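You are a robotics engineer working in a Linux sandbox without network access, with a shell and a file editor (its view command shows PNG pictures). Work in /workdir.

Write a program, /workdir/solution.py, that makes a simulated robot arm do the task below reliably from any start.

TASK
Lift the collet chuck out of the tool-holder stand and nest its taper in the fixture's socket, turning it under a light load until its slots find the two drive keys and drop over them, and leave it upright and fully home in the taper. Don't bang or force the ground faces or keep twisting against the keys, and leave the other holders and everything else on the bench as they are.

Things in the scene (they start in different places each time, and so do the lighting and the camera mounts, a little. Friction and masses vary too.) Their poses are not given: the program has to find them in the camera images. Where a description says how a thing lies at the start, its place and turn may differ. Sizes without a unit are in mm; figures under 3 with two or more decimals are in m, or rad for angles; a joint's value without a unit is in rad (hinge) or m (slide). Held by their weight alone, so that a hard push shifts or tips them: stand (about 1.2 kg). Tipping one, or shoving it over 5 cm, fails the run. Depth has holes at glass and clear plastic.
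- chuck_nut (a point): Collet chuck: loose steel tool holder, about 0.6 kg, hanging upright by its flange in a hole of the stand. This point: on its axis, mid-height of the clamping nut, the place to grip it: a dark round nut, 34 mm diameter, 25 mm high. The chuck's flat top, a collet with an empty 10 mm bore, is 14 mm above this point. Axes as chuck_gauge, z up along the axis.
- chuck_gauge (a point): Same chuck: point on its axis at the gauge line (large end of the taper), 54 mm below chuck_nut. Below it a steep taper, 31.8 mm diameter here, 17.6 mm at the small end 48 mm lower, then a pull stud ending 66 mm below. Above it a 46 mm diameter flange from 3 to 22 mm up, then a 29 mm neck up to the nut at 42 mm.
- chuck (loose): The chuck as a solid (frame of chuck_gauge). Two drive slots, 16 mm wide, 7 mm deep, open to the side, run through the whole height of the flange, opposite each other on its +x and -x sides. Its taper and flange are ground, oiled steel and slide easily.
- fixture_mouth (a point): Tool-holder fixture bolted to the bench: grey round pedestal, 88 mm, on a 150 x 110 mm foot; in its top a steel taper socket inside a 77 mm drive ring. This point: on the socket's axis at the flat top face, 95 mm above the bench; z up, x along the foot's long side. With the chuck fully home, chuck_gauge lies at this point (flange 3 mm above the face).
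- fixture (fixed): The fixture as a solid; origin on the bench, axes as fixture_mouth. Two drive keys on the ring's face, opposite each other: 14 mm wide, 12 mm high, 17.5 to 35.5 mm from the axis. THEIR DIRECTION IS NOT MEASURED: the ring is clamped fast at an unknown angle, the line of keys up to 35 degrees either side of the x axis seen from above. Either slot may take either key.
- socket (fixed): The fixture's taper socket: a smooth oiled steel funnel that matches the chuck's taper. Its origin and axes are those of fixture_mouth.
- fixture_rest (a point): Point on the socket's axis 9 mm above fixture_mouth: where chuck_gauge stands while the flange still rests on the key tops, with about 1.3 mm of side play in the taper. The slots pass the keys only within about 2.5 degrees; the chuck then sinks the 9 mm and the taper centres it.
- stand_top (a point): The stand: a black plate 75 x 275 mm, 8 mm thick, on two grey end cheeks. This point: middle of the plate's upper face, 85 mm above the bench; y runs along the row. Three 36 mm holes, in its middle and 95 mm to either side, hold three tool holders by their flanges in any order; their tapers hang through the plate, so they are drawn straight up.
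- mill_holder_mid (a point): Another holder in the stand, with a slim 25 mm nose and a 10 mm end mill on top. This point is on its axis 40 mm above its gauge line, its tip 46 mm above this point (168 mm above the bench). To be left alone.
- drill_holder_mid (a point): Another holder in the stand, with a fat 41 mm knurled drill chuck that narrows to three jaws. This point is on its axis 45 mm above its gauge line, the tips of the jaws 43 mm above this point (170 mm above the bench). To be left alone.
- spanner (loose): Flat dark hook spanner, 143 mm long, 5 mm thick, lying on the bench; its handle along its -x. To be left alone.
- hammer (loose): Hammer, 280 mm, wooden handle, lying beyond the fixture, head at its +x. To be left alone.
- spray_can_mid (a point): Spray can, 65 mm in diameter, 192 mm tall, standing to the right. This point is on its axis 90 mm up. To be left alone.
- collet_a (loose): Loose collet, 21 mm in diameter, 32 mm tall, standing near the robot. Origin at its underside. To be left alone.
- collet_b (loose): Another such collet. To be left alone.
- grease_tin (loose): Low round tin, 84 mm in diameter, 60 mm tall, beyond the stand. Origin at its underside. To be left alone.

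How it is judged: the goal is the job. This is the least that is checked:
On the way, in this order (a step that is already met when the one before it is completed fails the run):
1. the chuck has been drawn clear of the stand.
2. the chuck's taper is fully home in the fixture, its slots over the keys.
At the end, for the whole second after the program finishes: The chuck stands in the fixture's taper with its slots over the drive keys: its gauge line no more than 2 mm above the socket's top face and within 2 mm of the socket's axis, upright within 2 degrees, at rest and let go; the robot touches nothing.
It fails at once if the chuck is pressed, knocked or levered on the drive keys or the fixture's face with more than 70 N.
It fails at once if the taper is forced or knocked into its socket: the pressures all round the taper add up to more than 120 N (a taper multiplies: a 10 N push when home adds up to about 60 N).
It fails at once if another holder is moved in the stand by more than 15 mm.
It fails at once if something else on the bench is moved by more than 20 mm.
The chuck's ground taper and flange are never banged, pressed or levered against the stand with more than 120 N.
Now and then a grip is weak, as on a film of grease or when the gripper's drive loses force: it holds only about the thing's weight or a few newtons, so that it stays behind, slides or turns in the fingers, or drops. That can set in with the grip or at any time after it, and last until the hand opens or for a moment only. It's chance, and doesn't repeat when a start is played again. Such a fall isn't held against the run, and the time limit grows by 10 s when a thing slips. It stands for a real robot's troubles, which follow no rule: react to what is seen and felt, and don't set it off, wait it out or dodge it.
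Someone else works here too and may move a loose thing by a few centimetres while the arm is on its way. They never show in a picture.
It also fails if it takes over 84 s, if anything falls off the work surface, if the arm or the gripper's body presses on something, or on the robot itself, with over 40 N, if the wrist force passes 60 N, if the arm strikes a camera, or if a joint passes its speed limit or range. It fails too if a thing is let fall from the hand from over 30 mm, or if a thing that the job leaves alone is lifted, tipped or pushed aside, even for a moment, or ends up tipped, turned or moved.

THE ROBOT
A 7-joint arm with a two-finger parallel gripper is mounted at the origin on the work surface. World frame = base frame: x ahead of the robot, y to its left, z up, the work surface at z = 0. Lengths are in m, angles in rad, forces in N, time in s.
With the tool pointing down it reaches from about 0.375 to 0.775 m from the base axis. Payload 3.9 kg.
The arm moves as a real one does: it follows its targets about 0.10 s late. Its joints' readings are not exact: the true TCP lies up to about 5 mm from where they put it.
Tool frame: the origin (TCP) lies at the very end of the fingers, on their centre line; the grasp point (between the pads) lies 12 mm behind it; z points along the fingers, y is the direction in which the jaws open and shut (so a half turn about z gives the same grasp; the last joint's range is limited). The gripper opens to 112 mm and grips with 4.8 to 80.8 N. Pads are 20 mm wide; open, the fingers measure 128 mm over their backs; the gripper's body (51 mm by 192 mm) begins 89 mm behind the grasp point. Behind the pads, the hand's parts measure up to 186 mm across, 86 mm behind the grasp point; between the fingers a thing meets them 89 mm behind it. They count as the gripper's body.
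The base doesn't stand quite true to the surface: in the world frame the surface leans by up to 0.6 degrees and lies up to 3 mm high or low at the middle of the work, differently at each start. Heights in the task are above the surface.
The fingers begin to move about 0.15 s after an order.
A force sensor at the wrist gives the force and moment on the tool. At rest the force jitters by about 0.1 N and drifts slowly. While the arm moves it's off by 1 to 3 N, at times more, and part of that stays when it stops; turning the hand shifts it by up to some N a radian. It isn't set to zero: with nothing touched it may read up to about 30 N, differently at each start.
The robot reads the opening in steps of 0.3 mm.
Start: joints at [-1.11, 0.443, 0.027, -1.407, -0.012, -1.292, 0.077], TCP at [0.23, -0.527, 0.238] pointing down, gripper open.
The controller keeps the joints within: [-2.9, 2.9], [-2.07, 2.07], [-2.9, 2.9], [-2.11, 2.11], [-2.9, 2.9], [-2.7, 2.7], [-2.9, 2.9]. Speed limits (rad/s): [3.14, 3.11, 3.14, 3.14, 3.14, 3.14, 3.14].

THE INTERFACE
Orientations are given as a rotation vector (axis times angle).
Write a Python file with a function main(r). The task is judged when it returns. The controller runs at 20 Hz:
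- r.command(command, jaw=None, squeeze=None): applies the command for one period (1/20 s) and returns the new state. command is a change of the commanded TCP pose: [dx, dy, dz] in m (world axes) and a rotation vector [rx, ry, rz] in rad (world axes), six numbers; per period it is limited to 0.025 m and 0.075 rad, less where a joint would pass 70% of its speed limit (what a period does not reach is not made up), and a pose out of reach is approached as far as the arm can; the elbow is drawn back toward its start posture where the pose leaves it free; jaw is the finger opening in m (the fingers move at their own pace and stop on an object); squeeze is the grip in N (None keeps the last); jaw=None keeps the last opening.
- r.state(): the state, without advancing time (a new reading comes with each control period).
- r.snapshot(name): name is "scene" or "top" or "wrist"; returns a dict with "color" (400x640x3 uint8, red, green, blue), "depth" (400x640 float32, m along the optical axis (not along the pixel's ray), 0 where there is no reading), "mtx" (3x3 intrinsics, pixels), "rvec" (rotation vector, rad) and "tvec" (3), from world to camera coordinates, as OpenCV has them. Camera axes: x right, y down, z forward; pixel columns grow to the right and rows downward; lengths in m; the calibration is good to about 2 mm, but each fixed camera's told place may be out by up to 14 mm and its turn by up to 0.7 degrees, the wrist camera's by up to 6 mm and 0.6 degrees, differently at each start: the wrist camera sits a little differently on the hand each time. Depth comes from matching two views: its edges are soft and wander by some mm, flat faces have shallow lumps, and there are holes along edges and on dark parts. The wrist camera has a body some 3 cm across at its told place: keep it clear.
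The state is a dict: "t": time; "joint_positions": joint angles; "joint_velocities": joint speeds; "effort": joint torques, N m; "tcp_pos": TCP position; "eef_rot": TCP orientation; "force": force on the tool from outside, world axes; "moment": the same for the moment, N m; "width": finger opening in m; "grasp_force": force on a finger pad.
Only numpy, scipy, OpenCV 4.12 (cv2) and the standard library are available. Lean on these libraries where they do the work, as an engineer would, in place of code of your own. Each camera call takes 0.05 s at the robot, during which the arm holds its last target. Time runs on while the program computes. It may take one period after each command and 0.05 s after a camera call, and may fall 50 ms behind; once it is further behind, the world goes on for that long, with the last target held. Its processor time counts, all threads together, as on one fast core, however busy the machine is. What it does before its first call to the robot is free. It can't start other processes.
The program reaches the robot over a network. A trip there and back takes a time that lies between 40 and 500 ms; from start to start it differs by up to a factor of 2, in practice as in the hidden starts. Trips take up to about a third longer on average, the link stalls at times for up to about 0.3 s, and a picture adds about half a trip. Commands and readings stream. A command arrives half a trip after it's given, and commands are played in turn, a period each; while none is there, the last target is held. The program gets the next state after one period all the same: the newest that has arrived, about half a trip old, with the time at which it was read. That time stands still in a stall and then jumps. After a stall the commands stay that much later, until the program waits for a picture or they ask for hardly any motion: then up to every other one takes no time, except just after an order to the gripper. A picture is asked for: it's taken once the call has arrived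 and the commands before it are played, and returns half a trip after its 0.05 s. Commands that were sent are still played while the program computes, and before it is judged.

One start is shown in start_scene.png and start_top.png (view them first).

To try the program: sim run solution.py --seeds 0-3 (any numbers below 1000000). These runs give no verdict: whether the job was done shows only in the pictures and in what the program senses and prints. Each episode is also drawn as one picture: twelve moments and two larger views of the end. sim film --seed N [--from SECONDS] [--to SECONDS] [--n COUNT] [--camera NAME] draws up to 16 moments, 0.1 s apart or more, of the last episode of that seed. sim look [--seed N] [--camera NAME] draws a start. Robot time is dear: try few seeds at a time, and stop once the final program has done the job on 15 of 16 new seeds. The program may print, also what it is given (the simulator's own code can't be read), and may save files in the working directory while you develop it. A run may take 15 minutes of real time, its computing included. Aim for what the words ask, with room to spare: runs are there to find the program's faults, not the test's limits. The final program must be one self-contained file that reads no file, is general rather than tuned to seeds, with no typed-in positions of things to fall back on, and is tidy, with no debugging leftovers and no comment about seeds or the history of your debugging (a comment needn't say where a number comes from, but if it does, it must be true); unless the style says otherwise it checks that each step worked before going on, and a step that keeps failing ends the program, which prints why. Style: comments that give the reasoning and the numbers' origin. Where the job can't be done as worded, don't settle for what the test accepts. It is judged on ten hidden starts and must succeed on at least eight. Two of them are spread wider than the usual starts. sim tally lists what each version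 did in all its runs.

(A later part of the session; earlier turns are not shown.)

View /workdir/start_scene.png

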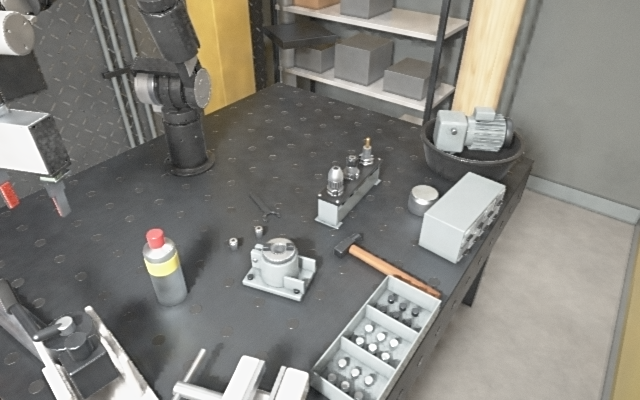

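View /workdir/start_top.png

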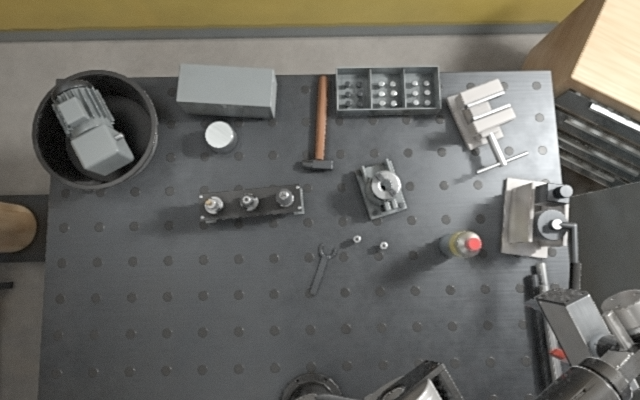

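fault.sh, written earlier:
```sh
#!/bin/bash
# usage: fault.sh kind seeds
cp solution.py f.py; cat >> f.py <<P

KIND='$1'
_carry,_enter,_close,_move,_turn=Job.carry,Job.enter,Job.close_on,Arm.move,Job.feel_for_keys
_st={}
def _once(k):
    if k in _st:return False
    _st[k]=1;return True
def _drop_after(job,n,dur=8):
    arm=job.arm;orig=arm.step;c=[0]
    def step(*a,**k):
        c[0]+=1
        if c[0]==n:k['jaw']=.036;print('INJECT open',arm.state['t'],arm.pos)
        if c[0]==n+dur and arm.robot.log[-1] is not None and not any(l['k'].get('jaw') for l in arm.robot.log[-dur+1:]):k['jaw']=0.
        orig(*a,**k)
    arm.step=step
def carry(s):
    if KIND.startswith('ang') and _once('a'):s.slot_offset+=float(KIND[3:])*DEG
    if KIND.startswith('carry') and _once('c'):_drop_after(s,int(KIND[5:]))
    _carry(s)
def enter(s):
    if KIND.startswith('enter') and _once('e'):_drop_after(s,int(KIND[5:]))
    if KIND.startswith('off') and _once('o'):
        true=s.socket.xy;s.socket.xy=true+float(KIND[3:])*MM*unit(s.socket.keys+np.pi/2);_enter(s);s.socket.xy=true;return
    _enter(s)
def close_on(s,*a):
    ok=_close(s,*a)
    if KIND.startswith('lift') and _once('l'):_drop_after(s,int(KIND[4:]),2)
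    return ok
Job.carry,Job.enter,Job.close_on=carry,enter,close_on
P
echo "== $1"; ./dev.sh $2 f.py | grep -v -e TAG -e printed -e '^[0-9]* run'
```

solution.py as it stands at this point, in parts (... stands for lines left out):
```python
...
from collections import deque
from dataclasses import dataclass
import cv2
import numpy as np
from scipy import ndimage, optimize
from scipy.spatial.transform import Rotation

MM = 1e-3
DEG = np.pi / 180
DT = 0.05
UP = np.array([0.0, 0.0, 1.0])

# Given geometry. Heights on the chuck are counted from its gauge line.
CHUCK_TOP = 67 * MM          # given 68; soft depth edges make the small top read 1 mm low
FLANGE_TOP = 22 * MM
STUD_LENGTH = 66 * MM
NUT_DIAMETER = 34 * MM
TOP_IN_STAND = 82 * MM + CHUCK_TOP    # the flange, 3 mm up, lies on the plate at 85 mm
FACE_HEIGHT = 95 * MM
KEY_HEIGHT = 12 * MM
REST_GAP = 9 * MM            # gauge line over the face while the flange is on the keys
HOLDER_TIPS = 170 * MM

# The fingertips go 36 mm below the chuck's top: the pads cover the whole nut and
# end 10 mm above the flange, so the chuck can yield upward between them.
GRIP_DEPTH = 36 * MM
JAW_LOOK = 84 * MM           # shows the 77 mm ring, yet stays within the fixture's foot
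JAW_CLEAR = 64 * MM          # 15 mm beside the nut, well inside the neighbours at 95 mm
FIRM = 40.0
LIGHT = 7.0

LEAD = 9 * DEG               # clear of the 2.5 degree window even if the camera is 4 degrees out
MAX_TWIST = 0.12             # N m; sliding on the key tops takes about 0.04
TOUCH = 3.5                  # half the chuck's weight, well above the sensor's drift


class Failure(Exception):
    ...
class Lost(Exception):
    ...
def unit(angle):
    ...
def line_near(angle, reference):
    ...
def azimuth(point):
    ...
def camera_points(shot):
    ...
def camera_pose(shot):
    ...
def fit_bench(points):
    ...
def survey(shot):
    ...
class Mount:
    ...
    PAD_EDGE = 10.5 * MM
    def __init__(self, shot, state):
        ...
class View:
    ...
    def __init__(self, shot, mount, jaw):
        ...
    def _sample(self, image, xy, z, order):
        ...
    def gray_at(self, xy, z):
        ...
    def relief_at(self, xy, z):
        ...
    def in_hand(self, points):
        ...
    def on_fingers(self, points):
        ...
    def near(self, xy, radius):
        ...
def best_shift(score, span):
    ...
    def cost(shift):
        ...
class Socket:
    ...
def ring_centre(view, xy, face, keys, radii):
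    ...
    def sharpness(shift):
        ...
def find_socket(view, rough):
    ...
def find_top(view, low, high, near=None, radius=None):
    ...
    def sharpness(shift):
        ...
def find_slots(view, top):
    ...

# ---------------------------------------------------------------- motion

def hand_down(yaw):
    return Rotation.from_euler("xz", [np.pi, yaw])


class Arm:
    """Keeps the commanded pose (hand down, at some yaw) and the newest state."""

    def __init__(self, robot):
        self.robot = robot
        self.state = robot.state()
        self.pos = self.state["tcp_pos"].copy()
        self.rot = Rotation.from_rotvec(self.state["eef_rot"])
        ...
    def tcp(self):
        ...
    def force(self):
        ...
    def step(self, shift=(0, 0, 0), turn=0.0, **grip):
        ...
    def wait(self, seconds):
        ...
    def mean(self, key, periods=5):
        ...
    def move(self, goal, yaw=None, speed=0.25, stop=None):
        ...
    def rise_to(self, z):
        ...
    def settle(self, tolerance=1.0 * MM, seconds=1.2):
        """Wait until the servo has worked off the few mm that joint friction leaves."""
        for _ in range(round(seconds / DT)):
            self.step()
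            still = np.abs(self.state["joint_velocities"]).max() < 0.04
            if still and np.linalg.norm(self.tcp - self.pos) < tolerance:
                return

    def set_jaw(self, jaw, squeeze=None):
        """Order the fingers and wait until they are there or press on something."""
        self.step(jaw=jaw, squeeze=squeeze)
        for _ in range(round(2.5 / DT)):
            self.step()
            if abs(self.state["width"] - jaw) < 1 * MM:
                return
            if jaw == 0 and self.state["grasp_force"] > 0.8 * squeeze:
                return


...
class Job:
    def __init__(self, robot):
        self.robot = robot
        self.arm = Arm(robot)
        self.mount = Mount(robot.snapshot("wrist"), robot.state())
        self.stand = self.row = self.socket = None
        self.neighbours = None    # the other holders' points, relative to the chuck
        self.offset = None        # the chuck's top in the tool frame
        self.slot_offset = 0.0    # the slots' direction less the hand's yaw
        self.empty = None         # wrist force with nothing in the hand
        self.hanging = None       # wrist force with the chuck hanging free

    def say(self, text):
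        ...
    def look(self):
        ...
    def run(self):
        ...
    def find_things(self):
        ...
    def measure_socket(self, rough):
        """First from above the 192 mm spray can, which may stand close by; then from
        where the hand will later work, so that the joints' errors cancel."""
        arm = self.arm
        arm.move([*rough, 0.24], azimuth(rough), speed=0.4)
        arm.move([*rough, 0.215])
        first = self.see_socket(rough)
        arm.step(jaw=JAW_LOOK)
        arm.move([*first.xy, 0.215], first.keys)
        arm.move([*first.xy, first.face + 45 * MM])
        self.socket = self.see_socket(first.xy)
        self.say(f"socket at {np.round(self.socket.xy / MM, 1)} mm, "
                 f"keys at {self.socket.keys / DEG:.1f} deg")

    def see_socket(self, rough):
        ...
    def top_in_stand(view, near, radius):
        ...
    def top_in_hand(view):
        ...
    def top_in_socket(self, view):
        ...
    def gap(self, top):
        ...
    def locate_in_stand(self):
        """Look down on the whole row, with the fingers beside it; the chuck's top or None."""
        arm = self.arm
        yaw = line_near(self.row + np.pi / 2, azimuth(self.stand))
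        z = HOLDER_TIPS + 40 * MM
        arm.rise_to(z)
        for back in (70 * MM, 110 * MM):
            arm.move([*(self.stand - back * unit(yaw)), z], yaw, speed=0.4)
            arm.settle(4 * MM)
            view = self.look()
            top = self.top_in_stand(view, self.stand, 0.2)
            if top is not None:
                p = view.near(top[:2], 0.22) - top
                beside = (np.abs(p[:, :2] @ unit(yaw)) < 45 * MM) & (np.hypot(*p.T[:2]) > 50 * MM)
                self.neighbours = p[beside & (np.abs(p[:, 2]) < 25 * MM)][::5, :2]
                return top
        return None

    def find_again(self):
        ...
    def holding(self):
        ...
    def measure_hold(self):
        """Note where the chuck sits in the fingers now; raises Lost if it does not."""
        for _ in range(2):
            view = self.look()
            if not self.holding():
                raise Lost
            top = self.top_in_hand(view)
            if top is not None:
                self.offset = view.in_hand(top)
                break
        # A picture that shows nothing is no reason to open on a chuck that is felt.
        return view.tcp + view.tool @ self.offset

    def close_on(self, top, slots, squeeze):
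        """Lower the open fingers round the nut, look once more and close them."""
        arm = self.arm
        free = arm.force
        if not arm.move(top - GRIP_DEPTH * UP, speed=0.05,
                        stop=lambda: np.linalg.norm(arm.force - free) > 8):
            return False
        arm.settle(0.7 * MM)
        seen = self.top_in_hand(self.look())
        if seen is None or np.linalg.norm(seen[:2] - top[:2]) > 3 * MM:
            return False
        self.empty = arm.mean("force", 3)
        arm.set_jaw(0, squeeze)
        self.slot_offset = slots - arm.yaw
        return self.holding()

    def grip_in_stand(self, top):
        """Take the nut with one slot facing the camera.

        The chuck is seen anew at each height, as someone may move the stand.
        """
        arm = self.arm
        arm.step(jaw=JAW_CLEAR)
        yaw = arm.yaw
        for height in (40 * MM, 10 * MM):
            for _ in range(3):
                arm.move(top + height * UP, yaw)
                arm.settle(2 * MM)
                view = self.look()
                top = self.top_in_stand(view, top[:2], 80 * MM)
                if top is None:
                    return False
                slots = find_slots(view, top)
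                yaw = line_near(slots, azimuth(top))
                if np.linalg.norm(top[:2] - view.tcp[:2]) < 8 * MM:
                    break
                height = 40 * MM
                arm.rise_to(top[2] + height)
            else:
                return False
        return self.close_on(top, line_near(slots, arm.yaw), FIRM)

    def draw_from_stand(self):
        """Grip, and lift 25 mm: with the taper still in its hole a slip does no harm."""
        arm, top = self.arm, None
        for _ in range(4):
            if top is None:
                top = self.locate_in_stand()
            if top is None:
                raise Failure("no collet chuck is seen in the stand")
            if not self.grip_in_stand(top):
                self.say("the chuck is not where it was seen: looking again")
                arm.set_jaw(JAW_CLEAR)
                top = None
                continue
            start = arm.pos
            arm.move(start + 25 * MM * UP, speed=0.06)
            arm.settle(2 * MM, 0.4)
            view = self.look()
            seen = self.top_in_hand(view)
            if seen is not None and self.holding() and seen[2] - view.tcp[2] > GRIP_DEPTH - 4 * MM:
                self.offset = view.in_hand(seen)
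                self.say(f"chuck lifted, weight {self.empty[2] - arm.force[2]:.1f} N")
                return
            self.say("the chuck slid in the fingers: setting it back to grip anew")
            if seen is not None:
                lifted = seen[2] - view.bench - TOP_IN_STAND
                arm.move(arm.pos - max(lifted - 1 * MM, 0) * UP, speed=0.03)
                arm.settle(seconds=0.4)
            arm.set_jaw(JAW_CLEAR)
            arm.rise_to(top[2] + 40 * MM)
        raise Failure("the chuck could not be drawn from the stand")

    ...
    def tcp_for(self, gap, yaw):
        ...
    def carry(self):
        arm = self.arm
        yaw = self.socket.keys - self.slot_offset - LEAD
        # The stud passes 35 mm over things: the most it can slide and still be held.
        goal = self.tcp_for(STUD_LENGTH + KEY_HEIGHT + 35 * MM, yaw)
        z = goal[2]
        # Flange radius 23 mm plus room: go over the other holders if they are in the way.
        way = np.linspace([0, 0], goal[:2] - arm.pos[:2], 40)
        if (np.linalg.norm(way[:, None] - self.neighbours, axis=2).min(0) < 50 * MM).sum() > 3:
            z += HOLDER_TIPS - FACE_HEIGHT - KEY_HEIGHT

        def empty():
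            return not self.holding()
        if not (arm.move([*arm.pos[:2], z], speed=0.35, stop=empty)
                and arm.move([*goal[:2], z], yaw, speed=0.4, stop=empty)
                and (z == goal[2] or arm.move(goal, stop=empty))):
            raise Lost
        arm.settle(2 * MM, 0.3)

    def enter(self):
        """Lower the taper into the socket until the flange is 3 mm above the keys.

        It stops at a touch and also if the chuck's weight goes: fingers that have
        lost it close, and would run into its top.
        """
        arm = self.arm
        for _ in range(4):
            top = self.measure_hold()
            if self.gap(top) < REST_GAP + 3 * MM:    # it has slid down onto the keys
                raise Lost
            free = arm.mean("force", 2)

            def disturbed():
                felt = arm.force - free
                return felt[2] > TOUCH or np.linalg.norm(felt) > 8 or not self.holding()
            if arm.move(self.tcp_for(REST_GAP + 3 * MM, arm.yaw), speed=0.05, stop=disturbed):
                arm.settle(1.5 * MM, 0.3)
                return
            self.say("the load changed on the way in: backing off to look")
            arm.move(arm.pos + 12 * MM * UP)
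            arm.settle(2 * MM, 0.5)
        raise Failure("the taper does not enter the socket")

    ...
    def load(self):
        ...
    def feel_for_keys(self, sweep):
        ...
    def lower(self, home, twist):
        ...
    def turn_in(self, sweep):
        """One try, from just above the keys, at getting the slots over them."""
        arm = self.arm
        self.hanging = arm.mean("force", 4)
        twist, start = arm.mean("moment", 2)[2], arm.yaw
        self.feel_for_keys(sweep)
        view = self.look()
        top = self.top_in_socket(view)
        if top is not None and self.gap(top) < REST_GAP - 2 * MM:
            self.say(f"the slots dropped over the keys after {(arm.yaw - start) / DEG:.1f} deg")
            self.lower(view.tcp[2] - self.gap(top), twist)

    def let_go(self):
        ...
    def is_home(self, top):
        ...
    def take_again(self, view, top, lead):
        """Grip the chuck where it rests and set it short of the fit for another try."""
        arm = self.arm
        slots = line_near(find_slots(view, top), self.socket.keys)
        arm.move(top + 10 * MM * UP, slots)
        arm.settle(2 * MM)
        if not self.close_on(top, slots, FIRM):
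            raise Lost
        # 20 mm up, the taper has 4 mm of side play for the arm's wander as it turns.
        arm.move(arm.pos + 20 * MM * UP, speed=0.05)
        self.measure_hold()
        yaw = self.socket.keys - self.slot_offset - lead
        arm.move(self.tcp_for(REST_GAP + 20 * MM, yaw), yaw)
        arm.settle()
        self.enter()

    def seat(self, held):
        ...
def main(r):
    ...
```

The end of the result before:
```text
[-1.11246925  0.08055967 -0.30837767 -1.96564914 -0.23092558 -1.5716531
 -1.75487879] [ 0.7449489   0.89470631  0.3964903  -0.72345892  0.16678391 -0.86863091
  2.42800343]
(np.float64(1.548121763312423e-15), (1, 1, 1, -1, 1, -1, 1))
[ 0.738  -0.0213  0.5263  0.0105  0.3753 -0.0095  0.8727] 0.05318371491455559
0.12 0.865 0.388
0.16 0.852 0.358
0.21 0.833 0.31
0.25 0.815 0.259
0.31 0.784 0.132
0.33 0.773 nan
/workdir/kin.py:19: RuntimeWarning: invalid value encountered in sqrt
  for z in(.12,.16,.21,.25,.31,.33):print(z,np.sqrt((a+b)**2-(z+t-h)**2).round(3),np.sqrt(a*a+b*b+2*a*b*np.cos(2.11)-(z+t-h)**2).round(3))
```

```bash
cd /workdir; python3 - <<'E'
s=open('kin.py').read();exec(s[:s.index("A=np.conc")])
A=np.concatenate([np.tile(np.eye(3),(len(Q),1,1))]+[r.as_matrix() for r in Rs],2).reshape(-1,24)
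x=np.linalg.lstsq(A,P.ravel(),rcond=1e-7)[0];print(x.reshape(-1,3).round(4),np.abs(A@x-P.ravel()).max())
from scipy.optimize import brentq
def fk(q):
    c=R.identity();p=x[:3].copy()
    for i,(a,k) in enumerate(zip('zyzyzyz',best[1])):c=c*R.from_euler(a,k*q[i]);p+=c.apply(x[3*i+3:3*i+6])
    return p
pts=np.array([np.r_[fk([0,a,0,b,0,-(np.pi-(a-b)),0]),a,b] for a in np.arange(-.6,1.7,.02) for b in np.arange(-2.11,0,.03)])
for z in(.12,.16,.21,.25,.31,.33):m=abs(pts[:,2]-z)<.003;r=np.hypot(*pts[m,:2].T);print(z,r.min().round(3),r.max().round(3))
E
```

```text
[-1.11246925  0.08055967 -0.30837767 -1.96564914 -0.23092558 -1.5716531
 -1.75487879] [ 0.7449489   0.89470631  0.3964903  -0.72345892  0.16678391 -0.86863091
  2.42800343]
(np.float64(1.548121763312423e-15), (1, 1, 1, -1, 1, -1, 1))
[[-0.     -0.      0.1383]
 [ 0.      0.0382  0.1383]
 [-0.      0.0382  0.2328]
 [ 0.     -0.0344  0.2328]
 [-0.     -0.0344  0.1934]
 [ 0.     -0.0231  0.1935]
 [ 0.     -0.0232  0.1757]
 [ 0.     -0.      0.1757]] 2.1371793224034263e-15
0.12 0.38 0.83
0.16 0.359 0.82
0.21 0.318 0.804
0.25 0.275 0.788
0.31 0.183 0.762
0.33 0.137 0.752
```

```bash
cd /workdir; python3 - <<'E'
s=open('solution.py').read()
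def rep(a,b):
    global s
    assert s.count(a)==1,a
    s=s.replace(a,b)
def between(a,b,new):
    global s
    i=s.index(a);j=s.index(b,i);s=s[:i]+new+s[j:]
rep("FIRM = 40.0\nLIGHT = 7.0\n","FIRM = 40.0                  # carries about ten times the chuck's weight\nLIGHT = 7.0                  # still holds its 6 N, but the nut slides at about 11 N\n")
rep('''class Arm:
''','''def within_reach(point):
    """The point, moved along its radius into the arm's reach at 0.2 to 0.33 m height.

    From the arm's link lengths, the reach with the hand down is 0.32 to 0.80 m
    at 0.21 m height and ends at 0.76 m at 0.31 m; these limits keep 2 cm inside.
    """
    x, y, z = point
    radius = np.hypot(x, y)
    scale = np.clip(radius, 0.34, 0.78 - 0.45 * (z - 0.21)) / radius
    return np.array([x * scale, y * scale, z])


class Arm:
''')
rep('''    def set_jaw(''','''    def arrive(self):
        """Settle in free air, and make up any motion that the controller's limits cut off."""
        self.settle(2 * MM)
        if np.linalg.norm(self.tcp - self.pos) > 4 * MM:
            goal, self.pos = self.pos, self.tcp.copy()
            self.move(goal)
            self.settle(2 * MM)

    def set_jaw(''')
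rep("arm.move([*(self.stand - back * unit(yaw)), z], yaw, speed=0.4)\n            arm.settle(4 * MM)","arm.move(within_reach([*(self.stand - back * unit(yaw)), z]), yaw, speed=0.4)\n            arm.arrive()")
between("        def empty():","    def enter",'''        lift = np.r_[arm.pos[:2], z]
        path = [within_reach(lift), np.r_[goal[:2], z], goal]
        if not np.allclose(path[0], lift):    # straight out of the hole before drawing in
            path.insert(0, np.r_[lift[:2], goal[2]])
        for point in path:
            across = np.allclose(point[:2], goal[:2])
            if not np.allclose(point, arm.pos) and not arm.move(
                    point, yaw if across else None, speed=0.4, stop=lambda: not self.holding()):
                raise Lost
        arm.arrive()

''')
rep("< 50 * MM).sum() > 3:\n            z += HOLDER_TIPS - FACE_HEIGHT - KEY_HEIGHT\n\n","< 50 * MM).sum() > 3:\n            z += HOLDER_TIPS - FACE_HEIGHT - KEY_HEIGHT\n")
rep("        self.empty = None         # wrist force with nothing in the hand\n","")
rep('''        seen = self.top_in_hand(self.look())
        if seen is None or''','''        view = self.look()
        seen = self.top_in_hand(view)
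        if seen is None or''')
rep('''        self.empty = arm.mean("force", 3)
        arm.set_jaw(0, squeeze)
''','''        arm.set_jaw(0, FIRM)
        self.offset = (seen - arm.tcp) @ view.tool
''')
rep("def close_on(self, top, slots, squeeze):","def close_on(self, top, slots):")
rep("line_near(slots, arm.yaw), FIRM)","line_near(slots, arm.yaw))")
rep("self.close_on(top, slots, FIRM)","self.close_on(top, slots)")
between("            start = arm.pos\n            arm.move(start + 25","            if seen is not None:\n                lifted",'''            arm.move(arm.pos + 25 * MM * UP, speed=0.06)
            arm.settle(2 * MM, 0.4)
            view = self.look()
            seen = self.top_in_hand(view)
            firm = self.holding() and arm.state["grasp_force"] > 0.7 * FIRM
            if firm and seen is not None and view.in_hand(seen)[2] < self.offset[2] + 2.5 * MM:
                self.offset = view.in_hand(seen)
                self.say("chuck gripped and lifted")
                return
            self.say("the grip is weak: setting the chuck back to grip anew")
''')
rep('''            free = arm.mean("force", 2)

            def disturbed():
                felt = arm.force - free
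                return felt[2] > TOUCH or np.linalg.norm(felt) > 8 or not self.holding()
            if arm.move(self.tcp_for(REST_GAP + 3 * MM, arm.yaw), speed=0.05, stop=disturbed):''','''            self.hanging = arm.mean("force", 4)
            if arm.move(self.tcp_for(REST_GAP + 3 * MM, arm.yaw), speed=0.05, stop=disturbed):''')
rep('''        arm = self.arm
        for _ in range(4):
            top = self.measure_hold()''','''        arm = self.arm

        def disturbed():
            sideways = np.linalg.norm((arm.force - self.hanging)[:2])
            return self.load() > TOUCH or sideways > 8 or not self.holding()

        for _ in range(4):
            top = self.measure_hold()''')
rep('''        self.hanging = arm.mean("force", 4)
        twist, start = arm.mean("moment", 2)[2], arm.yaw''','''        twist, start = arm.mean("moment", 4)[2], arm.yaw''')
rep('''        slots = line_near(find_slots(view, top), self.socket.keys)
''','''        # Left on the keys it may lean by 3 degrees; the flange is then half as far
        # off the axis as the top.
        upright = np.r_[(top[:2] + self.socket.xy) / 2, top[2]]
        slots = line_near(find_slots(view, upright), self.socket.keys)
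''')
open('solution.py','w').write(s)
E
./fault.sh carry8 21; ./fault.sh enter30 22; sed -n '/^class Job/,$p' solution.py
```

```text
== carry8
seed 21: ran (44.66 s)
  peaks (forces smoothed over 0.04 s; joint_speed as a share of its limit): {'wrist_N': 8.81, 'joint_speed': 0.24}
      5.6 s  socket at [ 584.3 -227.7] mm, keys at -44.6 deg
     14.5 s  chuck gripped and lifted
    INJECT open 14.8833 [0.59704378 0.13714447 0.19892698]
     15.6 s  the chuck has slipped from the fingers
     28.9 s  chuck gripped and lifted
     41.1 s  the slots dropped over the keys after 3.8 deg
     43.3 s  gauge line -1.1 mm above the face, top 0.5 mm off the axis
    Done: the chuck is home and let go.
== enter30
seed 22: ran (37.87 s)
  peaks (forces smoothed over 0.04 s; joint_speed as a share of its limit): {'wrist_N': 9.29, 'joint_speed': 0.46}
      7.6 s  socket at [ 627.7 -120.9] mm, keys at 30.1 deg
     15.6 s  chuck gripped and lifted
    INJECT open 19.75 [ 0.62782541 -0.12002133  0.19760138]
     20.0 s  the load changed on the way in: backing off to look
     20.9 s  the chuck has slipped from the fingers
     23.2 s  gauge line +8.8 mm above the face, top 3.9 mm off the axis
     23.2 s  not home: taking the chuck again
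     33.9 s  the slots dropped over the keys after 3.6 deg
     36.5 s  gauge line -0.7 mm above the face, top 0.4 mm off the axis
    Done: the chuck is home and let go.
class Job:
    def __init__(self, robot):
        self.robot = robot
        self.arm = Arm(robot)
        self.mount = Mount(robot.snapshot("wrist"), robot.state())
        self.stand = self.row = self.socket = None
        self.neighbours = None    # the other holders' points, relative to the chuck
        self.offset = None        # the chuck's top in the tool frame
        self.slot_offset = 0.0    # the slots' direction less the hand's yaw
        self.hanging = None       # wrist force with the chuck hanging free

    def say(self, text):
        print(f"{self.arm.state['t']:5.1f} s  {text}")

    def look(self):
        shot = self.robot.snapshot("wrist")
        self.arm.step()
        return View(shot, self.mount, self.arm.state["width"])

    def run(self):
        self.measure_socket(self.find_things())
        for _ in range(3):
            try:
                self.draw_from_stand()
                self.carry()
                self.enter()
            except Lost:
                self.say("the chuck has slipped from the fingers")
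                if self.find_again() == "stand":
                    continue
                self.seat(held=False)
            else:
                self.seat(held=True)
            return
        raise Failure("the chuck keeps slipping back into the stand")

    # ---- finding things

    def find_things(self):
        for _ in range(3):
            found = survey(self.robot.snapshot("top"))
            if found:
                self.stand, self.row, fixture = found
                return fixture
        raise Failure("the top camera does not show both stand and fixture")

    def measure_socket(self, rough):
        """First from above the 192 mm spray can, which may stand close by; then from
        where the hand will later work, so that the joints' errors cancel."""
        arm = self.arm
        arm.move([*rough, 0.24], azimuth(rough), speed=0.4)
        arm.move([*rough, 0.215])
        first = self.see_socket(rough)
        arm.step(jaw=JAW_LOOK)
        arm.move([*first.xy, 0.215], first.keys)
        arm.move([*first.xy, first.face + 45 * MM])
        self.socket = self.see_socket(first.xy)
        self.say(f"socket at {np.round(self.socket.xy / MM, 1)} mm, "
                 f"keys at {self.socket.keys / DEG:.1f} deg")

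    def see_socket(self, rough):
        for _ in range(3):
            self.arm.settle(2 * MM)
            socket = find_socket(self.look(), rough)
            if socket:
                return socket
        raise Failure("the socket and its two keys are not seen")

    @staticmethod
    def top_in_stand(view, near, radius):
        z = view.bench + TOP_IN_STAND
        return find_top(view, z - 6 * MM, z + 6 * MM, near, radius)

    @staticmethod
    def top_in_hand(view):
        z = view.tcp[2] + GRIP_DEPTH
        return find_top(view, z - 30 * MM, z + 14 * MM, view.tcp[:2], 26 * MM)

    def top_in_socket(self, view):
        z = self.socket.face + CHUCK_TOP
        return find_top(view, z - 6 * MM, z + REST_GAP + 8 * MM, self.socket.xy, 30 * MM)

    def gap(self, top):
        """Height of the gauge line over the socket's face."""
        return top[2] - CHUCK_TOP - self.socket.face

    def locate_in_stand(self):
        """Look down on the whole row, with the fingers beside it; the chuck's top or None."""
        arm = self.arm
        yaw = line_near(self.row + np.pi / 2, azimuth(self.stand))
        z = HOLDER_TIPS + 40 * MM
        arm.rise_to(z)
        for back in (70 * MM, 110 * MM):
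            arm.move(within_reach([*(self.stand - back * unit(yaw)), z]), yaw, speed=0.4)
            arm.arrive()
            view = self.look()
            top = self.top_in_stand(view, self.stand, 0.2)
            if top is not None:
                p = view.near(top[:2], 0.22) - top
                beside = (np.abs(p[:, :2] @ unit(yaw)) < 45 * MM) & (np.hypot(*p.T[:2]) > 50 * MM)
                self.neighbours = p[beside & (np.abs(p[:, 2]) < 25 * MM)][::5, :2]
                return top
        return None

    def find_again(self):
        """After a slip: is the chuck in the socket or back in the stand?"""
        arm = self.arm
        arm.set_jaw(JAW_CLEAR)
        arm.rise_to(HOLDER_TIPS + 40 * MM)
        arm.move([*self.socket.xy, arm.pos[2]], self.socket.keys)
        arm.settle(3 * MM)
        if self.top_in_socket(self.look()) is not None:
            return "socket"
        if self.locate_in_stand() is not None:
            return "stand"
        raise Failure("the chuck has fallen and is in neither the stand nor the socket")

    # ---- out of the stand

    def holding(self):
        return abs(self.arm.state["width"] - NUT_DIAMETER) < 3 * MM

    def measure_hold(self):
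        """Note where the chuck sits in the fingers now; raises Lost if it does not."""
        for _ in range(2):
            view = self.look()
            if not self.holding():
                raise Lost
            top = self.top_in_hand(view)
            if top is not None:
                self.offset = view.in_hand(top)
                break
        # A picture that shows nothing is no reason to open on a chuck that is felt.
        return view.tcp + view.tool @ self.offset

    def close_on(self, top, slots):
        """Lower the open fingers round the nut, look once more and close them."""
        arm = self.arm
        free = arm.force
        if not arm.move(top - GRIP_DEPTH * UP, speed=0.05,
                        stop=lambda: np.linalg.norm(arm.force - free) > 8):
            return False
        arm.settle(0.7 * MM)
        view = self.look()
        seen = self.top_in_hand(view)
        if seen is None or np.linalg.norm(seen[:2] - top[:2]) > 3 * MM:
            return False
        arm.set_jaw(0, FIRM)
        self.offset = (seen - arm.tcp) @ view.tool
        self.slot_offset = slots - arm.yaw
        return self.holding()

    def grip_in_stand(self, top):
        """Take the nut with one slot facing the camera.

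        The chuck is seen anew at each height, as someone may move the stand.
        """
        arm = self.arm
        arm.step(jaw=JAW_CLEAR)
        yaw = arm.yaw
        for height in (40 * MM, 10 * MM):
            for _ in range(3):
                arm.move(top + height * UP, yaw)
                arm.settle(2 * MM)
                view = self.look()
                top = self.top_in_stand(view, top[:2], 80 * MM)
                if top is None:
                    return False
                slots = find_slots(view, top)
                yaw = line_near(slots, azimuth(top))
                if np.linalg.norm(top[:2] - view.tcp[:2]) < 8 * MM:
                    break
                height = 40 * MM
                arm.rise_to(top[2] + height)
            else:
                return False
        return self.close_on(top, line_near(slots, arm.yaw))

    def draw_from_stand(self):
        """Grip, and lift 25 mm: with the taper still in its hole a slip does no harm."""
        arm, top = self.arm, None
        for _ in range(4):
            if top is None:
                top = self.locate_in_stand()
            if top is None:
                raise Failure("no collet chuck is seen in the stand")
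            if not self.grip_in_stand(top):
                self.say("the chuck is not where it was seen: looking again")
                arm.set_jaw(JAW_CLEAR)
                top = None
                continue
            arm.move(arm.pos + 25 * MM * UP, speed=0.06)
            arm.settle(2 * MM, 0.4)
            view = self.look()
            seen = self.top_in_hand(view)
            firm = self.holding() and arm.state["grasp_force"] > 0.7 * FIRM
            if firm and seen is not None and view.in_hand(seen)[2] < self.offset[2] + 2.5 * MM:
                self.offset = view.in_hand(seen)
                self.say("chuck gripped and lifted")
                return
            self.say("the grip is weak: setting the chuck back to grip anew")
            if seen is not None:
                lifted = seen[2] - view.bench - TOP_IN_STAND
                arm.move(arm.pos - max(lifted - 1 * MM, 0) * UP, speed=0.03)
                arm.settle(seconds=0.4)
            arm.set_jaw(JAW_CLEAR)
            arm.rise_to(top[2] + 40 * MM)
        raise Failure("the chuck could not be drawn from the stand")

    # ---- over to the socket

    def tcp_for(self, gap, yaw):
        """TCP place that holds the chuck on the socket's axis, this far above home."""
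        top = np.r_[self.socket.xy, self.socket.face + gap + CHUCK_TOP]
        return top - hand_down(yaw).apply(self.offset)

    def carry(self):
        arm = self.arm
        yaw = self.socket.keys - self.slot_offset - LEAD
        # The stud passes 35 mm over things: the most it can slide and still be held.
        goal = self.tcp_for(STUD_LENGTH + KEY_HEIGHT + 35 * MM, yaw)
        z = goal[2]
        # Flange radius 23 mm plus room: go over the other holders if they are in the way.
        way = np.linspace([0, 0], goal[:2] - arm.pos[:2], 40)
        if (np.linalg.norm(way[:, None] - self.neighbours, axis=2).min(0) < 50 * MM).sum() > 3:
            z += HOLDER_TIPS - FACE_HEIGHT - KEY_HEIGHT
        lift = np.r_[arm.pos[:2], z]
        path = [within_reach(lift), np.r_[goal[:2], z], goal]
        if not np.allclose(path[0], lift):    # straight out of the hole before drawing in
            path.insert(0, np.r_[lift[:2], goal[2]])
        for point in path:
            across = np.allclose(point[:2], goal[:2])
            if not np.allclose(point, arm.pos) and not arm.move(
                    point, yaw if across else None, speed=0.4, stop=lambda: not self.holding()):
                raise Lost
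        arm.arrive()

    def enter(self):
        """Lower the taper into the socket until the flange is 3 mm above the keys.

        It stops at a touch and also if the chuck's weight goes: fingers that have
        lost it close, and would run into its top.
        """
        arm = self.arm

        def disturbed():
            sideways = np.linalg.norm((arm.force - self.hanging)[:2])
            return self.load() > TOUCH or sideways > 8 or not self.holding()

        for _ in range(4):
            top = self.measure_hold()
            if self.gap(top) < REST_GAP + 3 * MM:    # it has slid down onto the keys
                raise Lost
            self.hanging = arm.mean("force", 4)
            if arm.move(self.tcp_for(REST_GAP + 3 * MM, arm.yaw), speed=0.05, stop=disturbed):
                arm.settle(1.5 * MM, 0.3)
                return
            self.say("the load changed on the way in: backing off to look")
            arm.move(arm.pos + 12 * MM * UP)
            arm.settle(2 * MM, 0.5)
        raise Failure("the taper does not enter the socket")

    # ---- over the keys

    def load(self):
        """What the fixture carries of the chuck's weight and the hand's push."""
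        return self.arm.force[2] - self.hanging[2]

    def feel_for_keys(self, sweep):
        """Turn while the flange bears on the keys, sink while it does not.

        Joint friction makes the arm's push uneven, so the grip is loosened: the
        nut then slides before load or twist grow large. At 4 deg/s the turn
        overruns by 2.4 degrees at the link's worst, half the slots' play.
        """
        arm, sense = self.arm, np.sign(sweep)
        # The moment's zero shifts as the hand turns, so twist is judged over the last second.
        twists = deque([arm.state["moment"][2]], maxlen=round(1 / DT))
        engaged = self.tcp_for(REST_GAP - 3.5 * MM, arm.yaw)[2]
        end, floor = arm.yaw + sweep, engaged - 10 * MM
        arm.step(squeeze=LIGHT)
        while (end - arm.yaw) * sense > 0 and arm.pos[2] > floor and self.holding():
            if not arm.fresh:
                arm.step()
            elif self.load() > TOUCH:
                twists.append(arm.state["moment"][2])
                if (twists[0] - twists[-1]) * sense > MAX_TWIST:
                    return
                arm.step(turn=sense * 4 * DEG * DT)
            elif arm.tcp[2] > engaged:
                arm.step(-3 * MM * DT * UP)
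            else:
                return

    def lower(self, home, twist):
        """Sink to within 1 mm or so of home, yielding to any twist from the keys.

        The hand must not push the chuck home, as the taper multiplies sixfold:
        the chuck's own weight does the last bit when the fingers open.
        """
        arm, idle = self.arm, 0
        for _ in range(round(6 / DT)):
            if arm.tcp[2] < home + 1.2 * MM or self.load() > TOUCH + 1.5 or not self.holding():
                return
            excess = arm.state["moment"][2] - twist
            turn = np.sign(excess) * 2.5 * DEG * (abs(excess) > 0.04)
            if arm.pos[2] > home + 0.4 * MM:
                speed = 3 * MM
            else:    # the arm lags its target: give it time before asking for more
                idle += 1
                speed = 1.5 * MM * (idle > 0.6 / DT)
            arm.step(-speed * DT * UP * arm.fresh, turn * DT * arm.fresh)

    def turn_in(self, sweep):
        """One try, from just above the keys, at getting the slots over them."""
        arm = self.arm
        twist, start = arm.mean("moment", 4)[2], arm.yaw
        self.feel_for_keys(sweep)
        view = self.look()
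        top = self.top_in_socket(view)
        if top is not None and self.gap(top) < REST_GAP - 2 * MM:
            self.say(f"the slots dropped over the keys after {(arm.yaw - start) / DEG:.1f} deg")
            self.lower(view.tcp[2] - self.gap(top), twist)

    def let_go(self):
        """Open, rise clear and look: the view and the chuck's top in it."""
        arm = self.arm
        arm.set_jaw(JAW_CLEAR)
        for height in (15 * MM, 35 * MM):
            arm.rise_to(self.socket.face + CHUCK_TOP + REST_GAP + height)
            arm.settle(3 * MM)
            view = self.look()
            top = self.top_in_socket(view)
            if top is not None:
                return view, top
        raise Failure("the chuck is not seen in the socket")

    def is_home(self, top):
        """Tilted by 2 degrees, the top would lie 2.4 mm off the axis."""
        off_axis = np.linalg.norm(top[:2] - self.socket.xy)
        self.say(f"gauge line {self.gap(top) / MM:+.1f} mm above the face, "
                 f"top {off_axis / MM:.1f} mm off the axis")
        return self.gap(top) < 1.5 * MM and off_axis < 2.4 * MM

    def take_again(self, view, top, lead):
        """Grip the chuck where it rests and set it short of the fit for another try."""
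        arm = self.arm
        # Left on the keys it may lean by 3 degrees; the flange is then half as far
        # off the axis as the top.
        upright = np.r_[(top[:2] + self.socket.xy) / 2, top[2]]
        slots = line_near(find_slots(view, upright), self.socket.keys)
        arm.move(top + 10 * MM * UP, slots)
        arm.settle(2 * MM)
        if not self.close_on(top, slots):
            raise Lost
        # 20 mm up, the taper has 4 mm of side play for the arm's wander as it turns.
        arm.move(arm.pos + 20 * MM * UP, speed=0.05)
        self.measure_hold()
        yaw = self.socket.keys - self.slot_offset - lead
        arm.move(self.tcp_for(REST_GAP + 20 * MM, yaw), yaw)
        arm.settle()
        self.enter()

    def seat(self, held):
        """Try until a picture shows the chuck home; later tries widen and reverse the sweep."""
        if held:
            self.turn_in(2 * LEAD)
        view, top = self.let_go()
        for lead in LEAD * np.array([1, -1.5, 2]):
            if self.is_home(top):
                return
            self.say("not home: taking the chuck again")
            try:
                self.take_again(view, top, lead)
                self.turn_in(2 * lead)
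            except Lost:
                self.say("the new grip did not hold")
            view, top = self.let_go()
        if not self.is_home(top):
            raise Failure("the slots did not drop over the keys")


def main(r):
    try:
        Job(r).run()
        print("Done: the chuck is home and let go.")
    except Failure as failure:
        print(f"Stopped: {failure}")
```

```bash
cd /workdir; sed -i 's/# given 68; soft depth edges make the small top read 1 mm low/# given 68; the depth picture reads the small top 1 mm low/' solution.py; python3 -m pyflakes solution.py 2>/dev/null; sim run solution.py --seeds 100-107 | grep -v -e drawn -e printed
```

```text
seed 100: ran (29.71 s)
  peaks (forces smoothed over 0.04 s; joint_speed as a share of its limit): {'wrist_N': 8.12, 'joint_speed': 0.28}
      5.8 s  socket at [ 689.  -159.4] mm, keys at -39.8 deg
     14.8 s  chuck gripped and lifted
     26.4 s  the slots dropped over the keys after 4.8 deg
     28.4 s  gauge line -0.9 mm above the face, top 0.5 mm off the axis
    Done: the chuck is home and let go.
seed 101: ran (30.52 s)
  peaks (forces smoothed over 0.04 s; joint_speed as a share of its limit): {'wrist_N': 9.7, 'joint_speed': 0.51}
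      7.1 s  socket at [ 521.2 -162.1] mm, keys at 28.8 deg
     14.8 s  chuck gripped and lifted
     26.6 s  the slots dropped over the keys after 6.0 deg
     29.2 s  gauge line -1.1 mm above the face, top 0.5 mm off the axis
    Done: the chuck is home and let go.
seed 102: ran (34.95 s)
  peaks (forces smoothed over 0.04 s; joint_speed as a share of its limit): {'wrist_N': 9.43, 'joint_speed': 0.3}
      6.4 s  socket at [ 625.  -261.7] mm, keys at 8.0 deg
     17.8 s  chuck gripped and lifted
     31.6 s  the slots dropped over the keys after 6.8 deg
     33.6 s  gauge line -0.9 mm above the face, top 0.5 mm off the axis
    Done: the chuck is home and let go.
seed 103: ran (32.84 s)
  peaks (forces smoothed over 0.04 s; joint_speed as a share of its limit): {'wrist_N': 12.03, 'joint_speed': 0.32}
      5.7 s  socket at [ 546.9 -248.8] mm, keys at 0.8 deg
     15.5 s  chuck gripped and lifted
     29.2 s  the slots dropped over the keys after 8.4 deg
     31.5 s  gauge line -0.7 mm above the face, top 0.7 mm off the axis
    Done: the chuck is home and let go.
seed 104: ran (35.56 s)
  peaks (forces smoothed over 0.04 s; joint_speed as a share of its limit): {'wrist_N': 7.99, 'joint_speed': 0.37}
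      5.7 s  socket at [ 590.8 -115.3] mm, keys at -3.9 deg
     13.4 s  the grip is weak: setting the chuck back to grip anew
     20.5 s  chuck gripped and lifted
     31.9 s  the slots dropped over the keys after 5.4 deg
     34.2 s  gauge line -0.8 mm above the face, top 0.6 mm off the axis
    Done: the chuck is home and let go.
seed 105: ran (31.2 s)
  peaks (forces smoothed over 0.04 s; joint_speed as a share of its limit): {'wrist_N': 9.21, 'joint_speed': 0.33}
      6.5 s  socket at [ 473.2 -162.9] mm, keys at 17.4 deg
     15.7 s  chuck gripped and lifted
     27.8 s  the slots dropped over the keys after 6.6 deg
     29.9 s  gauge line -1.1 mm above the face, top 0.1 mm off the axis
    Done: the chuck is home and let go.
seed 106: ran (30.03 s)
  peaks (forces smoothed over 0.04 s; joint_speed as a share of its limit): {'wrist_N': 9.74, 'joint_speed': 0.46}
      6.0 s  socket at [ 593.8 -227.2] mm, keys at -0.9 deg
     15.9 s  chuck gripped and lifted
     26.4 s  the slots dropped over the keys after 5.4 deg
     28.7 s  gauge line -0.9 mm above the face, top 0.4 mm off the axis
    Done: the chuck is home and let go.
seed 107: ran (33.64 s)
  peaks (forces smoothed over 0.04 s; joint_speed as a share of its limit): {'wrist_N': 11.59, 'joint_speed': 0.28}
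      6.9 s  socket at [655.4 -75.3] mm, keys at 21.3 deg
     16.7 s  chuck gripped and lifted
     30.2 s  the slots dropped over the keys after 7.6 deg
     32.3 s  gauge line -0.7 mm above the face, top 0.4 mm off the axis
    Done: the chuck is home and let go.
8 run
```

```bash
cd /workdir; sim run solution.py --seeds 108-115 | grep -v -e drawn -e printed; sim tally | tail -4; python3 - <<'E'
import cv2,glob,numpy as np,os
I=[]
for s in range(100,116):
    f=max(glob.glob('pics/film_*_%d.png'%s),key=os.path.getmtime);a=cv2.imread(f)[675:]
    w=cv2.resize(a[150:330,220:400],(240,240),interpolation=cv2.INTER_CUBIC);t=cv2.resize(a[60:360,700:1150],(360,240))
    im=np.hstack([w,t]);cv2.putText(im,str(s),(5,20),0,.7,(0,255,255),2);I.append(im)
I+=[I[0]*0]*2
cv2.imwrite('v.png',np.vstack([np.hstack(I[i:i+3]) for i in range(0,18,3)]))
E
```

View /workdir/v.png

```text
seed 108: ran (30.72 s)
  peaks (forces smoothed over 0.04 s; joint_speed as a share of its limit): {'wrist_N': 11.73, 'joint_speed': 0.39}
      4.8 s  socket at [ 478.2 -225.2] mm, keys at -20.7 deg
     14.8 s  chuck gripped and lifted
     27.0 s  the slots dropped over the keys after 6.6 deg
     29.3 s  gauge line -1.1 mm above the face, top 0.8 mm off the axis
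    Done: the chuck is home and let go.
seed 109: ran (31.5 s)
  peaks (forces smoothed over 0.04 s; joint_speed as a share of its limit): {'wrist_N': 9.94, 'joint_speed': 0.28}
      5.3 s  socket at [ 672.1 -219.7] mm, keys at -15.6 deg
     15.2 s  chuck gripped and lifted
     27.4 s  the slots dropped over the keys after 6.4 deg
     30.1 s  gauge line -0.8 mm above the face, top 0.7 mm off the axis
    Done: the chuck is home and let go.
seed 110: ran (30.93 s)
  peaks (forces smoothed over 0.04 s; joint_speed as a share of its limit): {'wrist_N': 9.42, 'joint_speed': 0.25}
      4.7 s  socket at [ 590.9 -307. ] mm, keys at -33.8 deg
     14.1 s  chuck gripped and lifted
     26.9 s  the slots dropped over the keys after 5.6 deg
     29.6 s  gauge line -0.9 mm above the face, top 0.4 mm off the axis
    Done: the chuck is home and let go.
seed 111: ran (30.67 s)
  peaks (forces smoothed over 0.04 s; joint_speed as a share of its limit): {'wrist_N': 8.48, 'joint_speed': 0.35}
      6.6 s  socket at [ 441.4 -141.1] mm, keys at 9.7 deg
     15.2 s  chuck gripped and lifted
     26.9 s  the slots dropped over the keys after 5.8 deg
     29.3 s  gauge line -1.1 mm above the face, top 0.5 mm off the axis
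    Done: the chuck is home and let go.
seed 112: ran (29.45 s)
  peaks (forces smoothed over 0.04 s; joint_speed as a share of its limit): {'wrist_N': 8.04, 'joint_speed': 0.49}
      7.2 s  socket at [ 560.  -114.6] mm, keys at 34.1 deg
     15.6 s  chuck gripped and lifted
     25.7 s  the slots dropped over the keys after 4.4 deg
     28.1 s  gauge line -1.1 mm above the face, top 0.7 mm off the axis
    Done: the chuck is home and let go.
seed 113: ran (37.73 s)
  peaks (forces smoothed over 0.04 s; joint_speed as a share of its limit): {'wrist_N': 9.98, 'joint_speed': 0.3}
      6.0 s  socket at [ 653.1 -291. ] mm, keys at 9.4 deg
     15.2 s  the grip is weak: setting the chuck back to grip anew
     22.0 s  chuck gripped and lifted
     34.2 s  the slots dropped over the keys after 5.6 deg
     36.4 s  gauge line -0.9 mm above the face, top 0.6 mm off the axis
    Done: the chuck is home and let go.
seed 114: ran (31.73 s)
  peaks (forces smoothed over 0.04 s; joint_speed as a share of its limit): {'wrist_N': 9.81, 'joint_speed': 0.28}
      6.0 s  socket at [ 602.  -256.8] mm, keys at 1.6 deg
     15.5 s  chuck gripped and lifted
     27.1 s  the slots dropped over the keys after 6.4 deg
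     30.4 s  gauge line -1.0 mm above the face, top 0.6 mm off the axis
    Done: the chuck is home and let go.
seed 115: ran (33.55 s)
  peaks (forces smoothed over 0.04 s; joint_speed as a share of its limit): {'wrist_N': 12.24, 'joint_speed': 0.24}
      4.4 s  socket at [ 406.  -307.8] mm, keys at -40.4 deg
     15.5 s  chuck gripped and lifted
     27.8 s  the slots dropped over the keys after 8.6 deg
     32.2 s  gauge line -1.0 mm above the face, top 0.4 mm off the axis
    Done: the chuck is home and let go.
8 run
version 14, dev.py: 1 runs, on seeds 20; peak wrist force 9 N, highest fall 10 mm, largest shift of a thing to be left alone 0 mm
version 15, dev.py: 1 runs, on seeds 21; peak wrist force 9 N, highest fall 79 mm, largest shift of a thing to be left alone 0 mm
version 16, dev.py: 1 runs, on seeds 22; peak wrist force 9 N, highest fall 53 mm, largest shift of a thing to be left alone 0 mm
version 17, solution.py as it stands: 16 runs, on seeds 100-115; peak wrist force 12 N, highest fall 0 mm, largest shift of a thing to be left alone 0 mm
```

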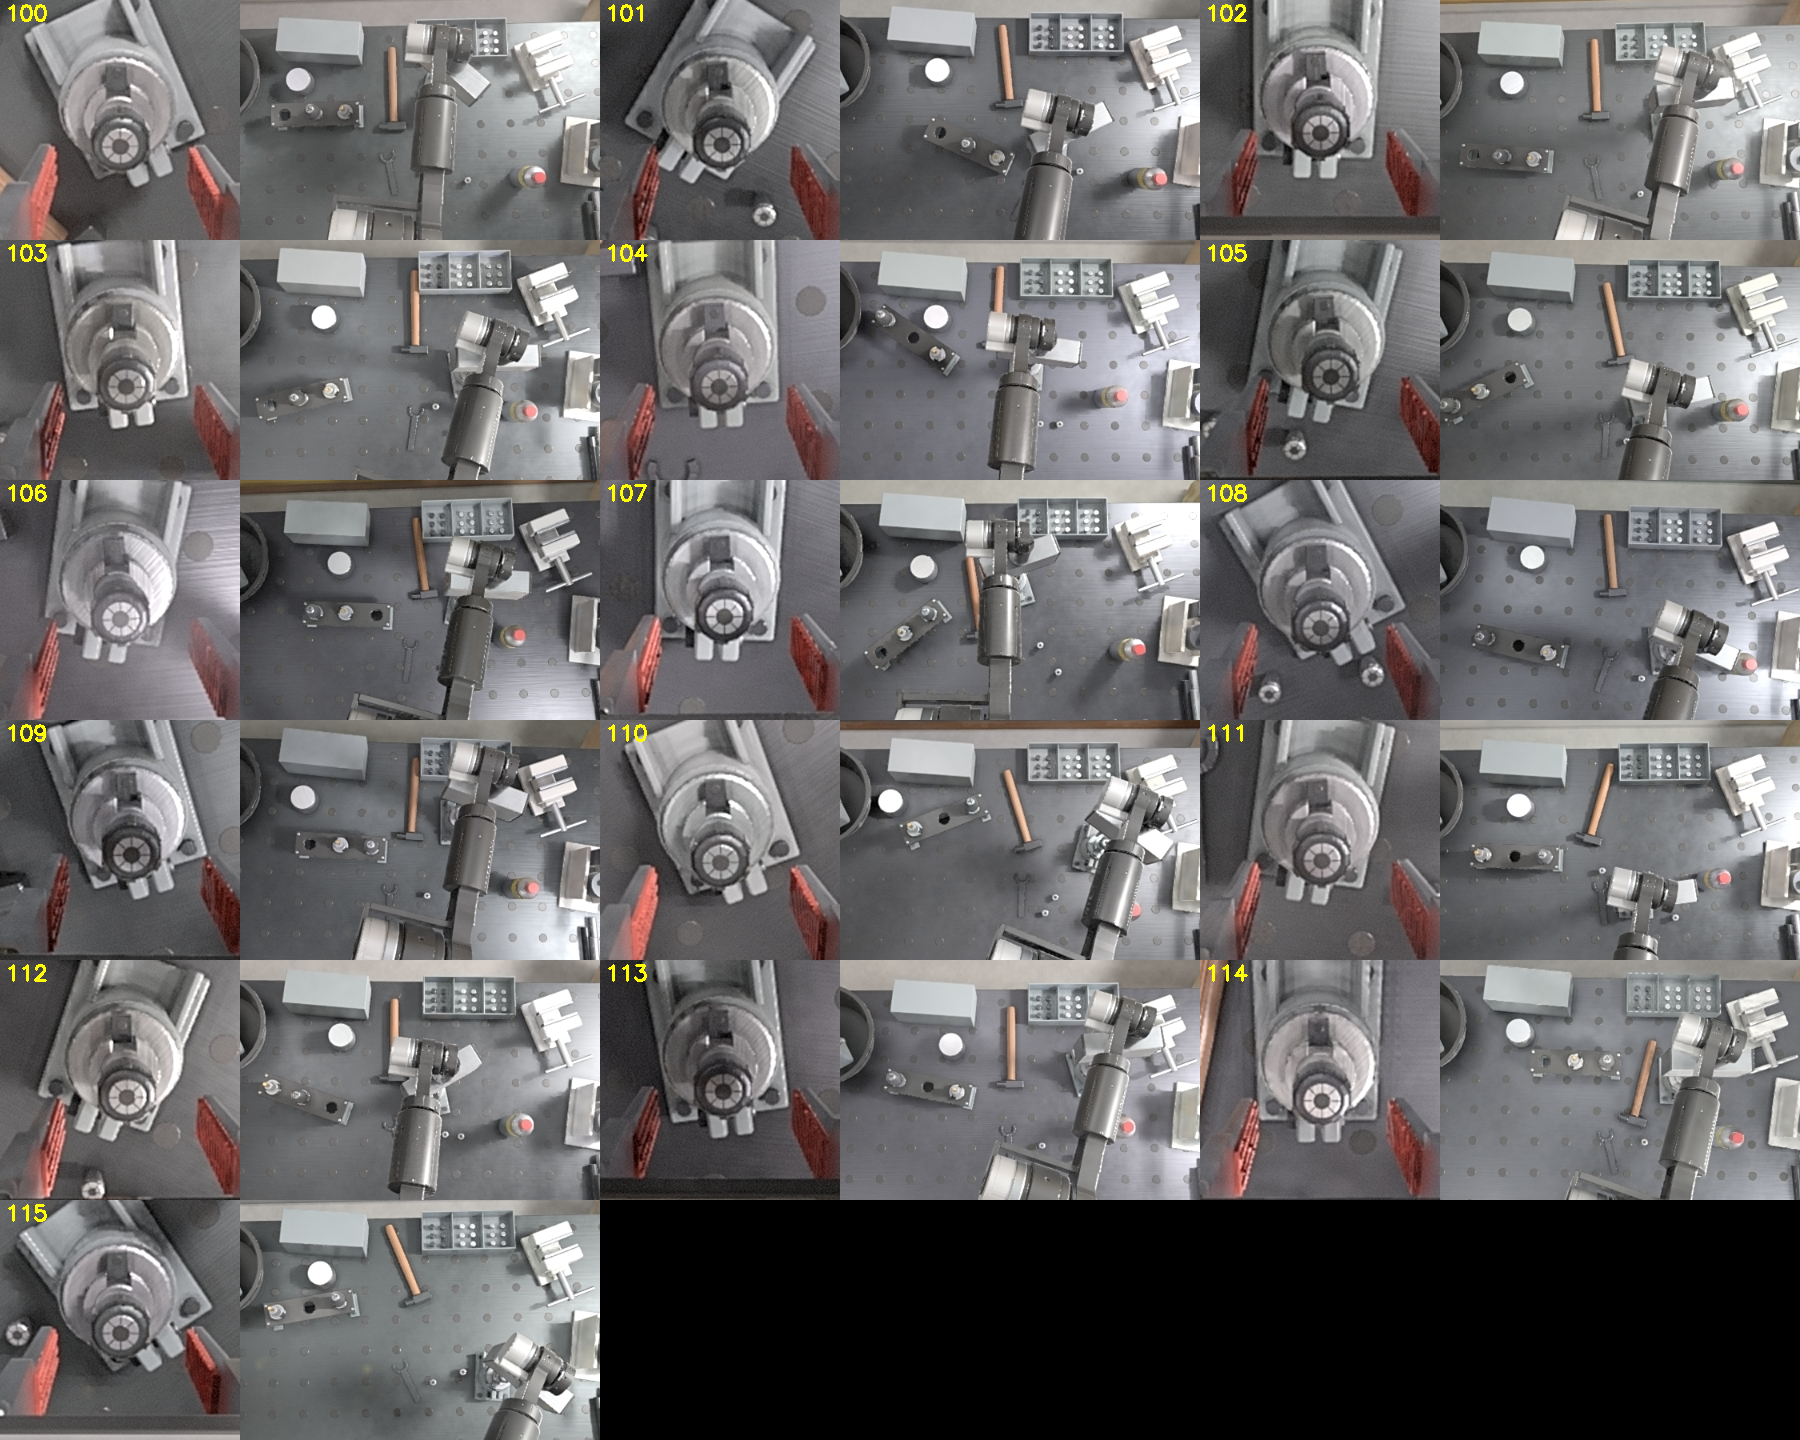

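```bash
cd /workdir; sed -n 1,58p solution.py; grep -n -i -E 'seed|pickle|open\(|debug' solution.py; for n in $(grep -oE '^[A-Z_]+ =' solution.py | tr -d ' ='); do [ $(grep -cw $n solution.py) -lt 2 ] && echo unused $n; done; wc -l solution.py
```

```text
"""Move the collet chuck from its stand into the fixture, slots over the drive keys.

The top camera finds stand and fixture roughly. The wrist camera, calibrated on
the fingers, then measures socket, keys, chuck and slots from close by. The chuck
is set on the key tops a few degrees short of the seen fit, turned under a light
load until that load vanishes, lowered, let go and checked in a last picture.

Sizes marked "given" come from the task's description. Units: m, rad, N, s.
"""
from collections import deque
from dataclasses import dataclass

import cv2
import numpy as np
from scipy import ndimage, optimize
from scipy.spatial.transform import Rotation

MM = 1e-3
DEG = np.pi / 180
DT = 0.05
UP = np.array([0.0, 0.0, 1.0])

# Given geometry. Heights on the chuck are counted from its gauge line.
CHUCK_TOP = 67 * MM          # given 68; the depth picture reads the small top 1 mm low
FLANGE_TOP = 22 * MM
STUD_LENGTH = 66 * MM
NUT_DIAMETER = 34 * MM
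TOP_IN_STAND = 82 * MM + CHUCK_TOP    # the flange, 3 mm up, lies on the plate at 85 mm
FACE_HEIGHT = 95 * MM
KEY_HEIGHT = 12 * MM
REST_GAP = 9 * MM            # gauge line over the face while the flange is on the keys
HOLDER_TIPS = 170 * MM

# The fingertips go 36 mm below the chuck's top: the pads cover the whole nut and
# end 10 mm above the flange, so the chuck can yield upward between them.
GRIP_DEPTH = 36 * MM
JAW_LOOK = 84 * MM           # shows the 77 mm ring, yet stays within the fixture's foot
JAW_CLEAR = 64 * MM          # 15 mm beside the nut, well inside the neighbours at 95 mm
FIRM = 40.0                  # carries about ten times the chuck's weight
LIGHT = 7.0                  # still holds its 6 N, but the nut slides at about 11 N

LEAD = 9 * DEG               # clear of the 2.5 degree window even if the camera is 4 degrees out
MAX_TWIST = 0.12             # N m; sliding on the key tops takes about 0.04
TOUCH = 3.5                  # half the chuck's weight, well above the sensor's drift


class Failure(Exception):
    """A step cannot be done; the text says why."""


class Lost(Exception):
    """The chuck is no longer properly in the fingers."""


def unit(angle):
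    return np.stack([np.cos(angle), np.sin(angle)], axis=-1)


822 solution.py
```

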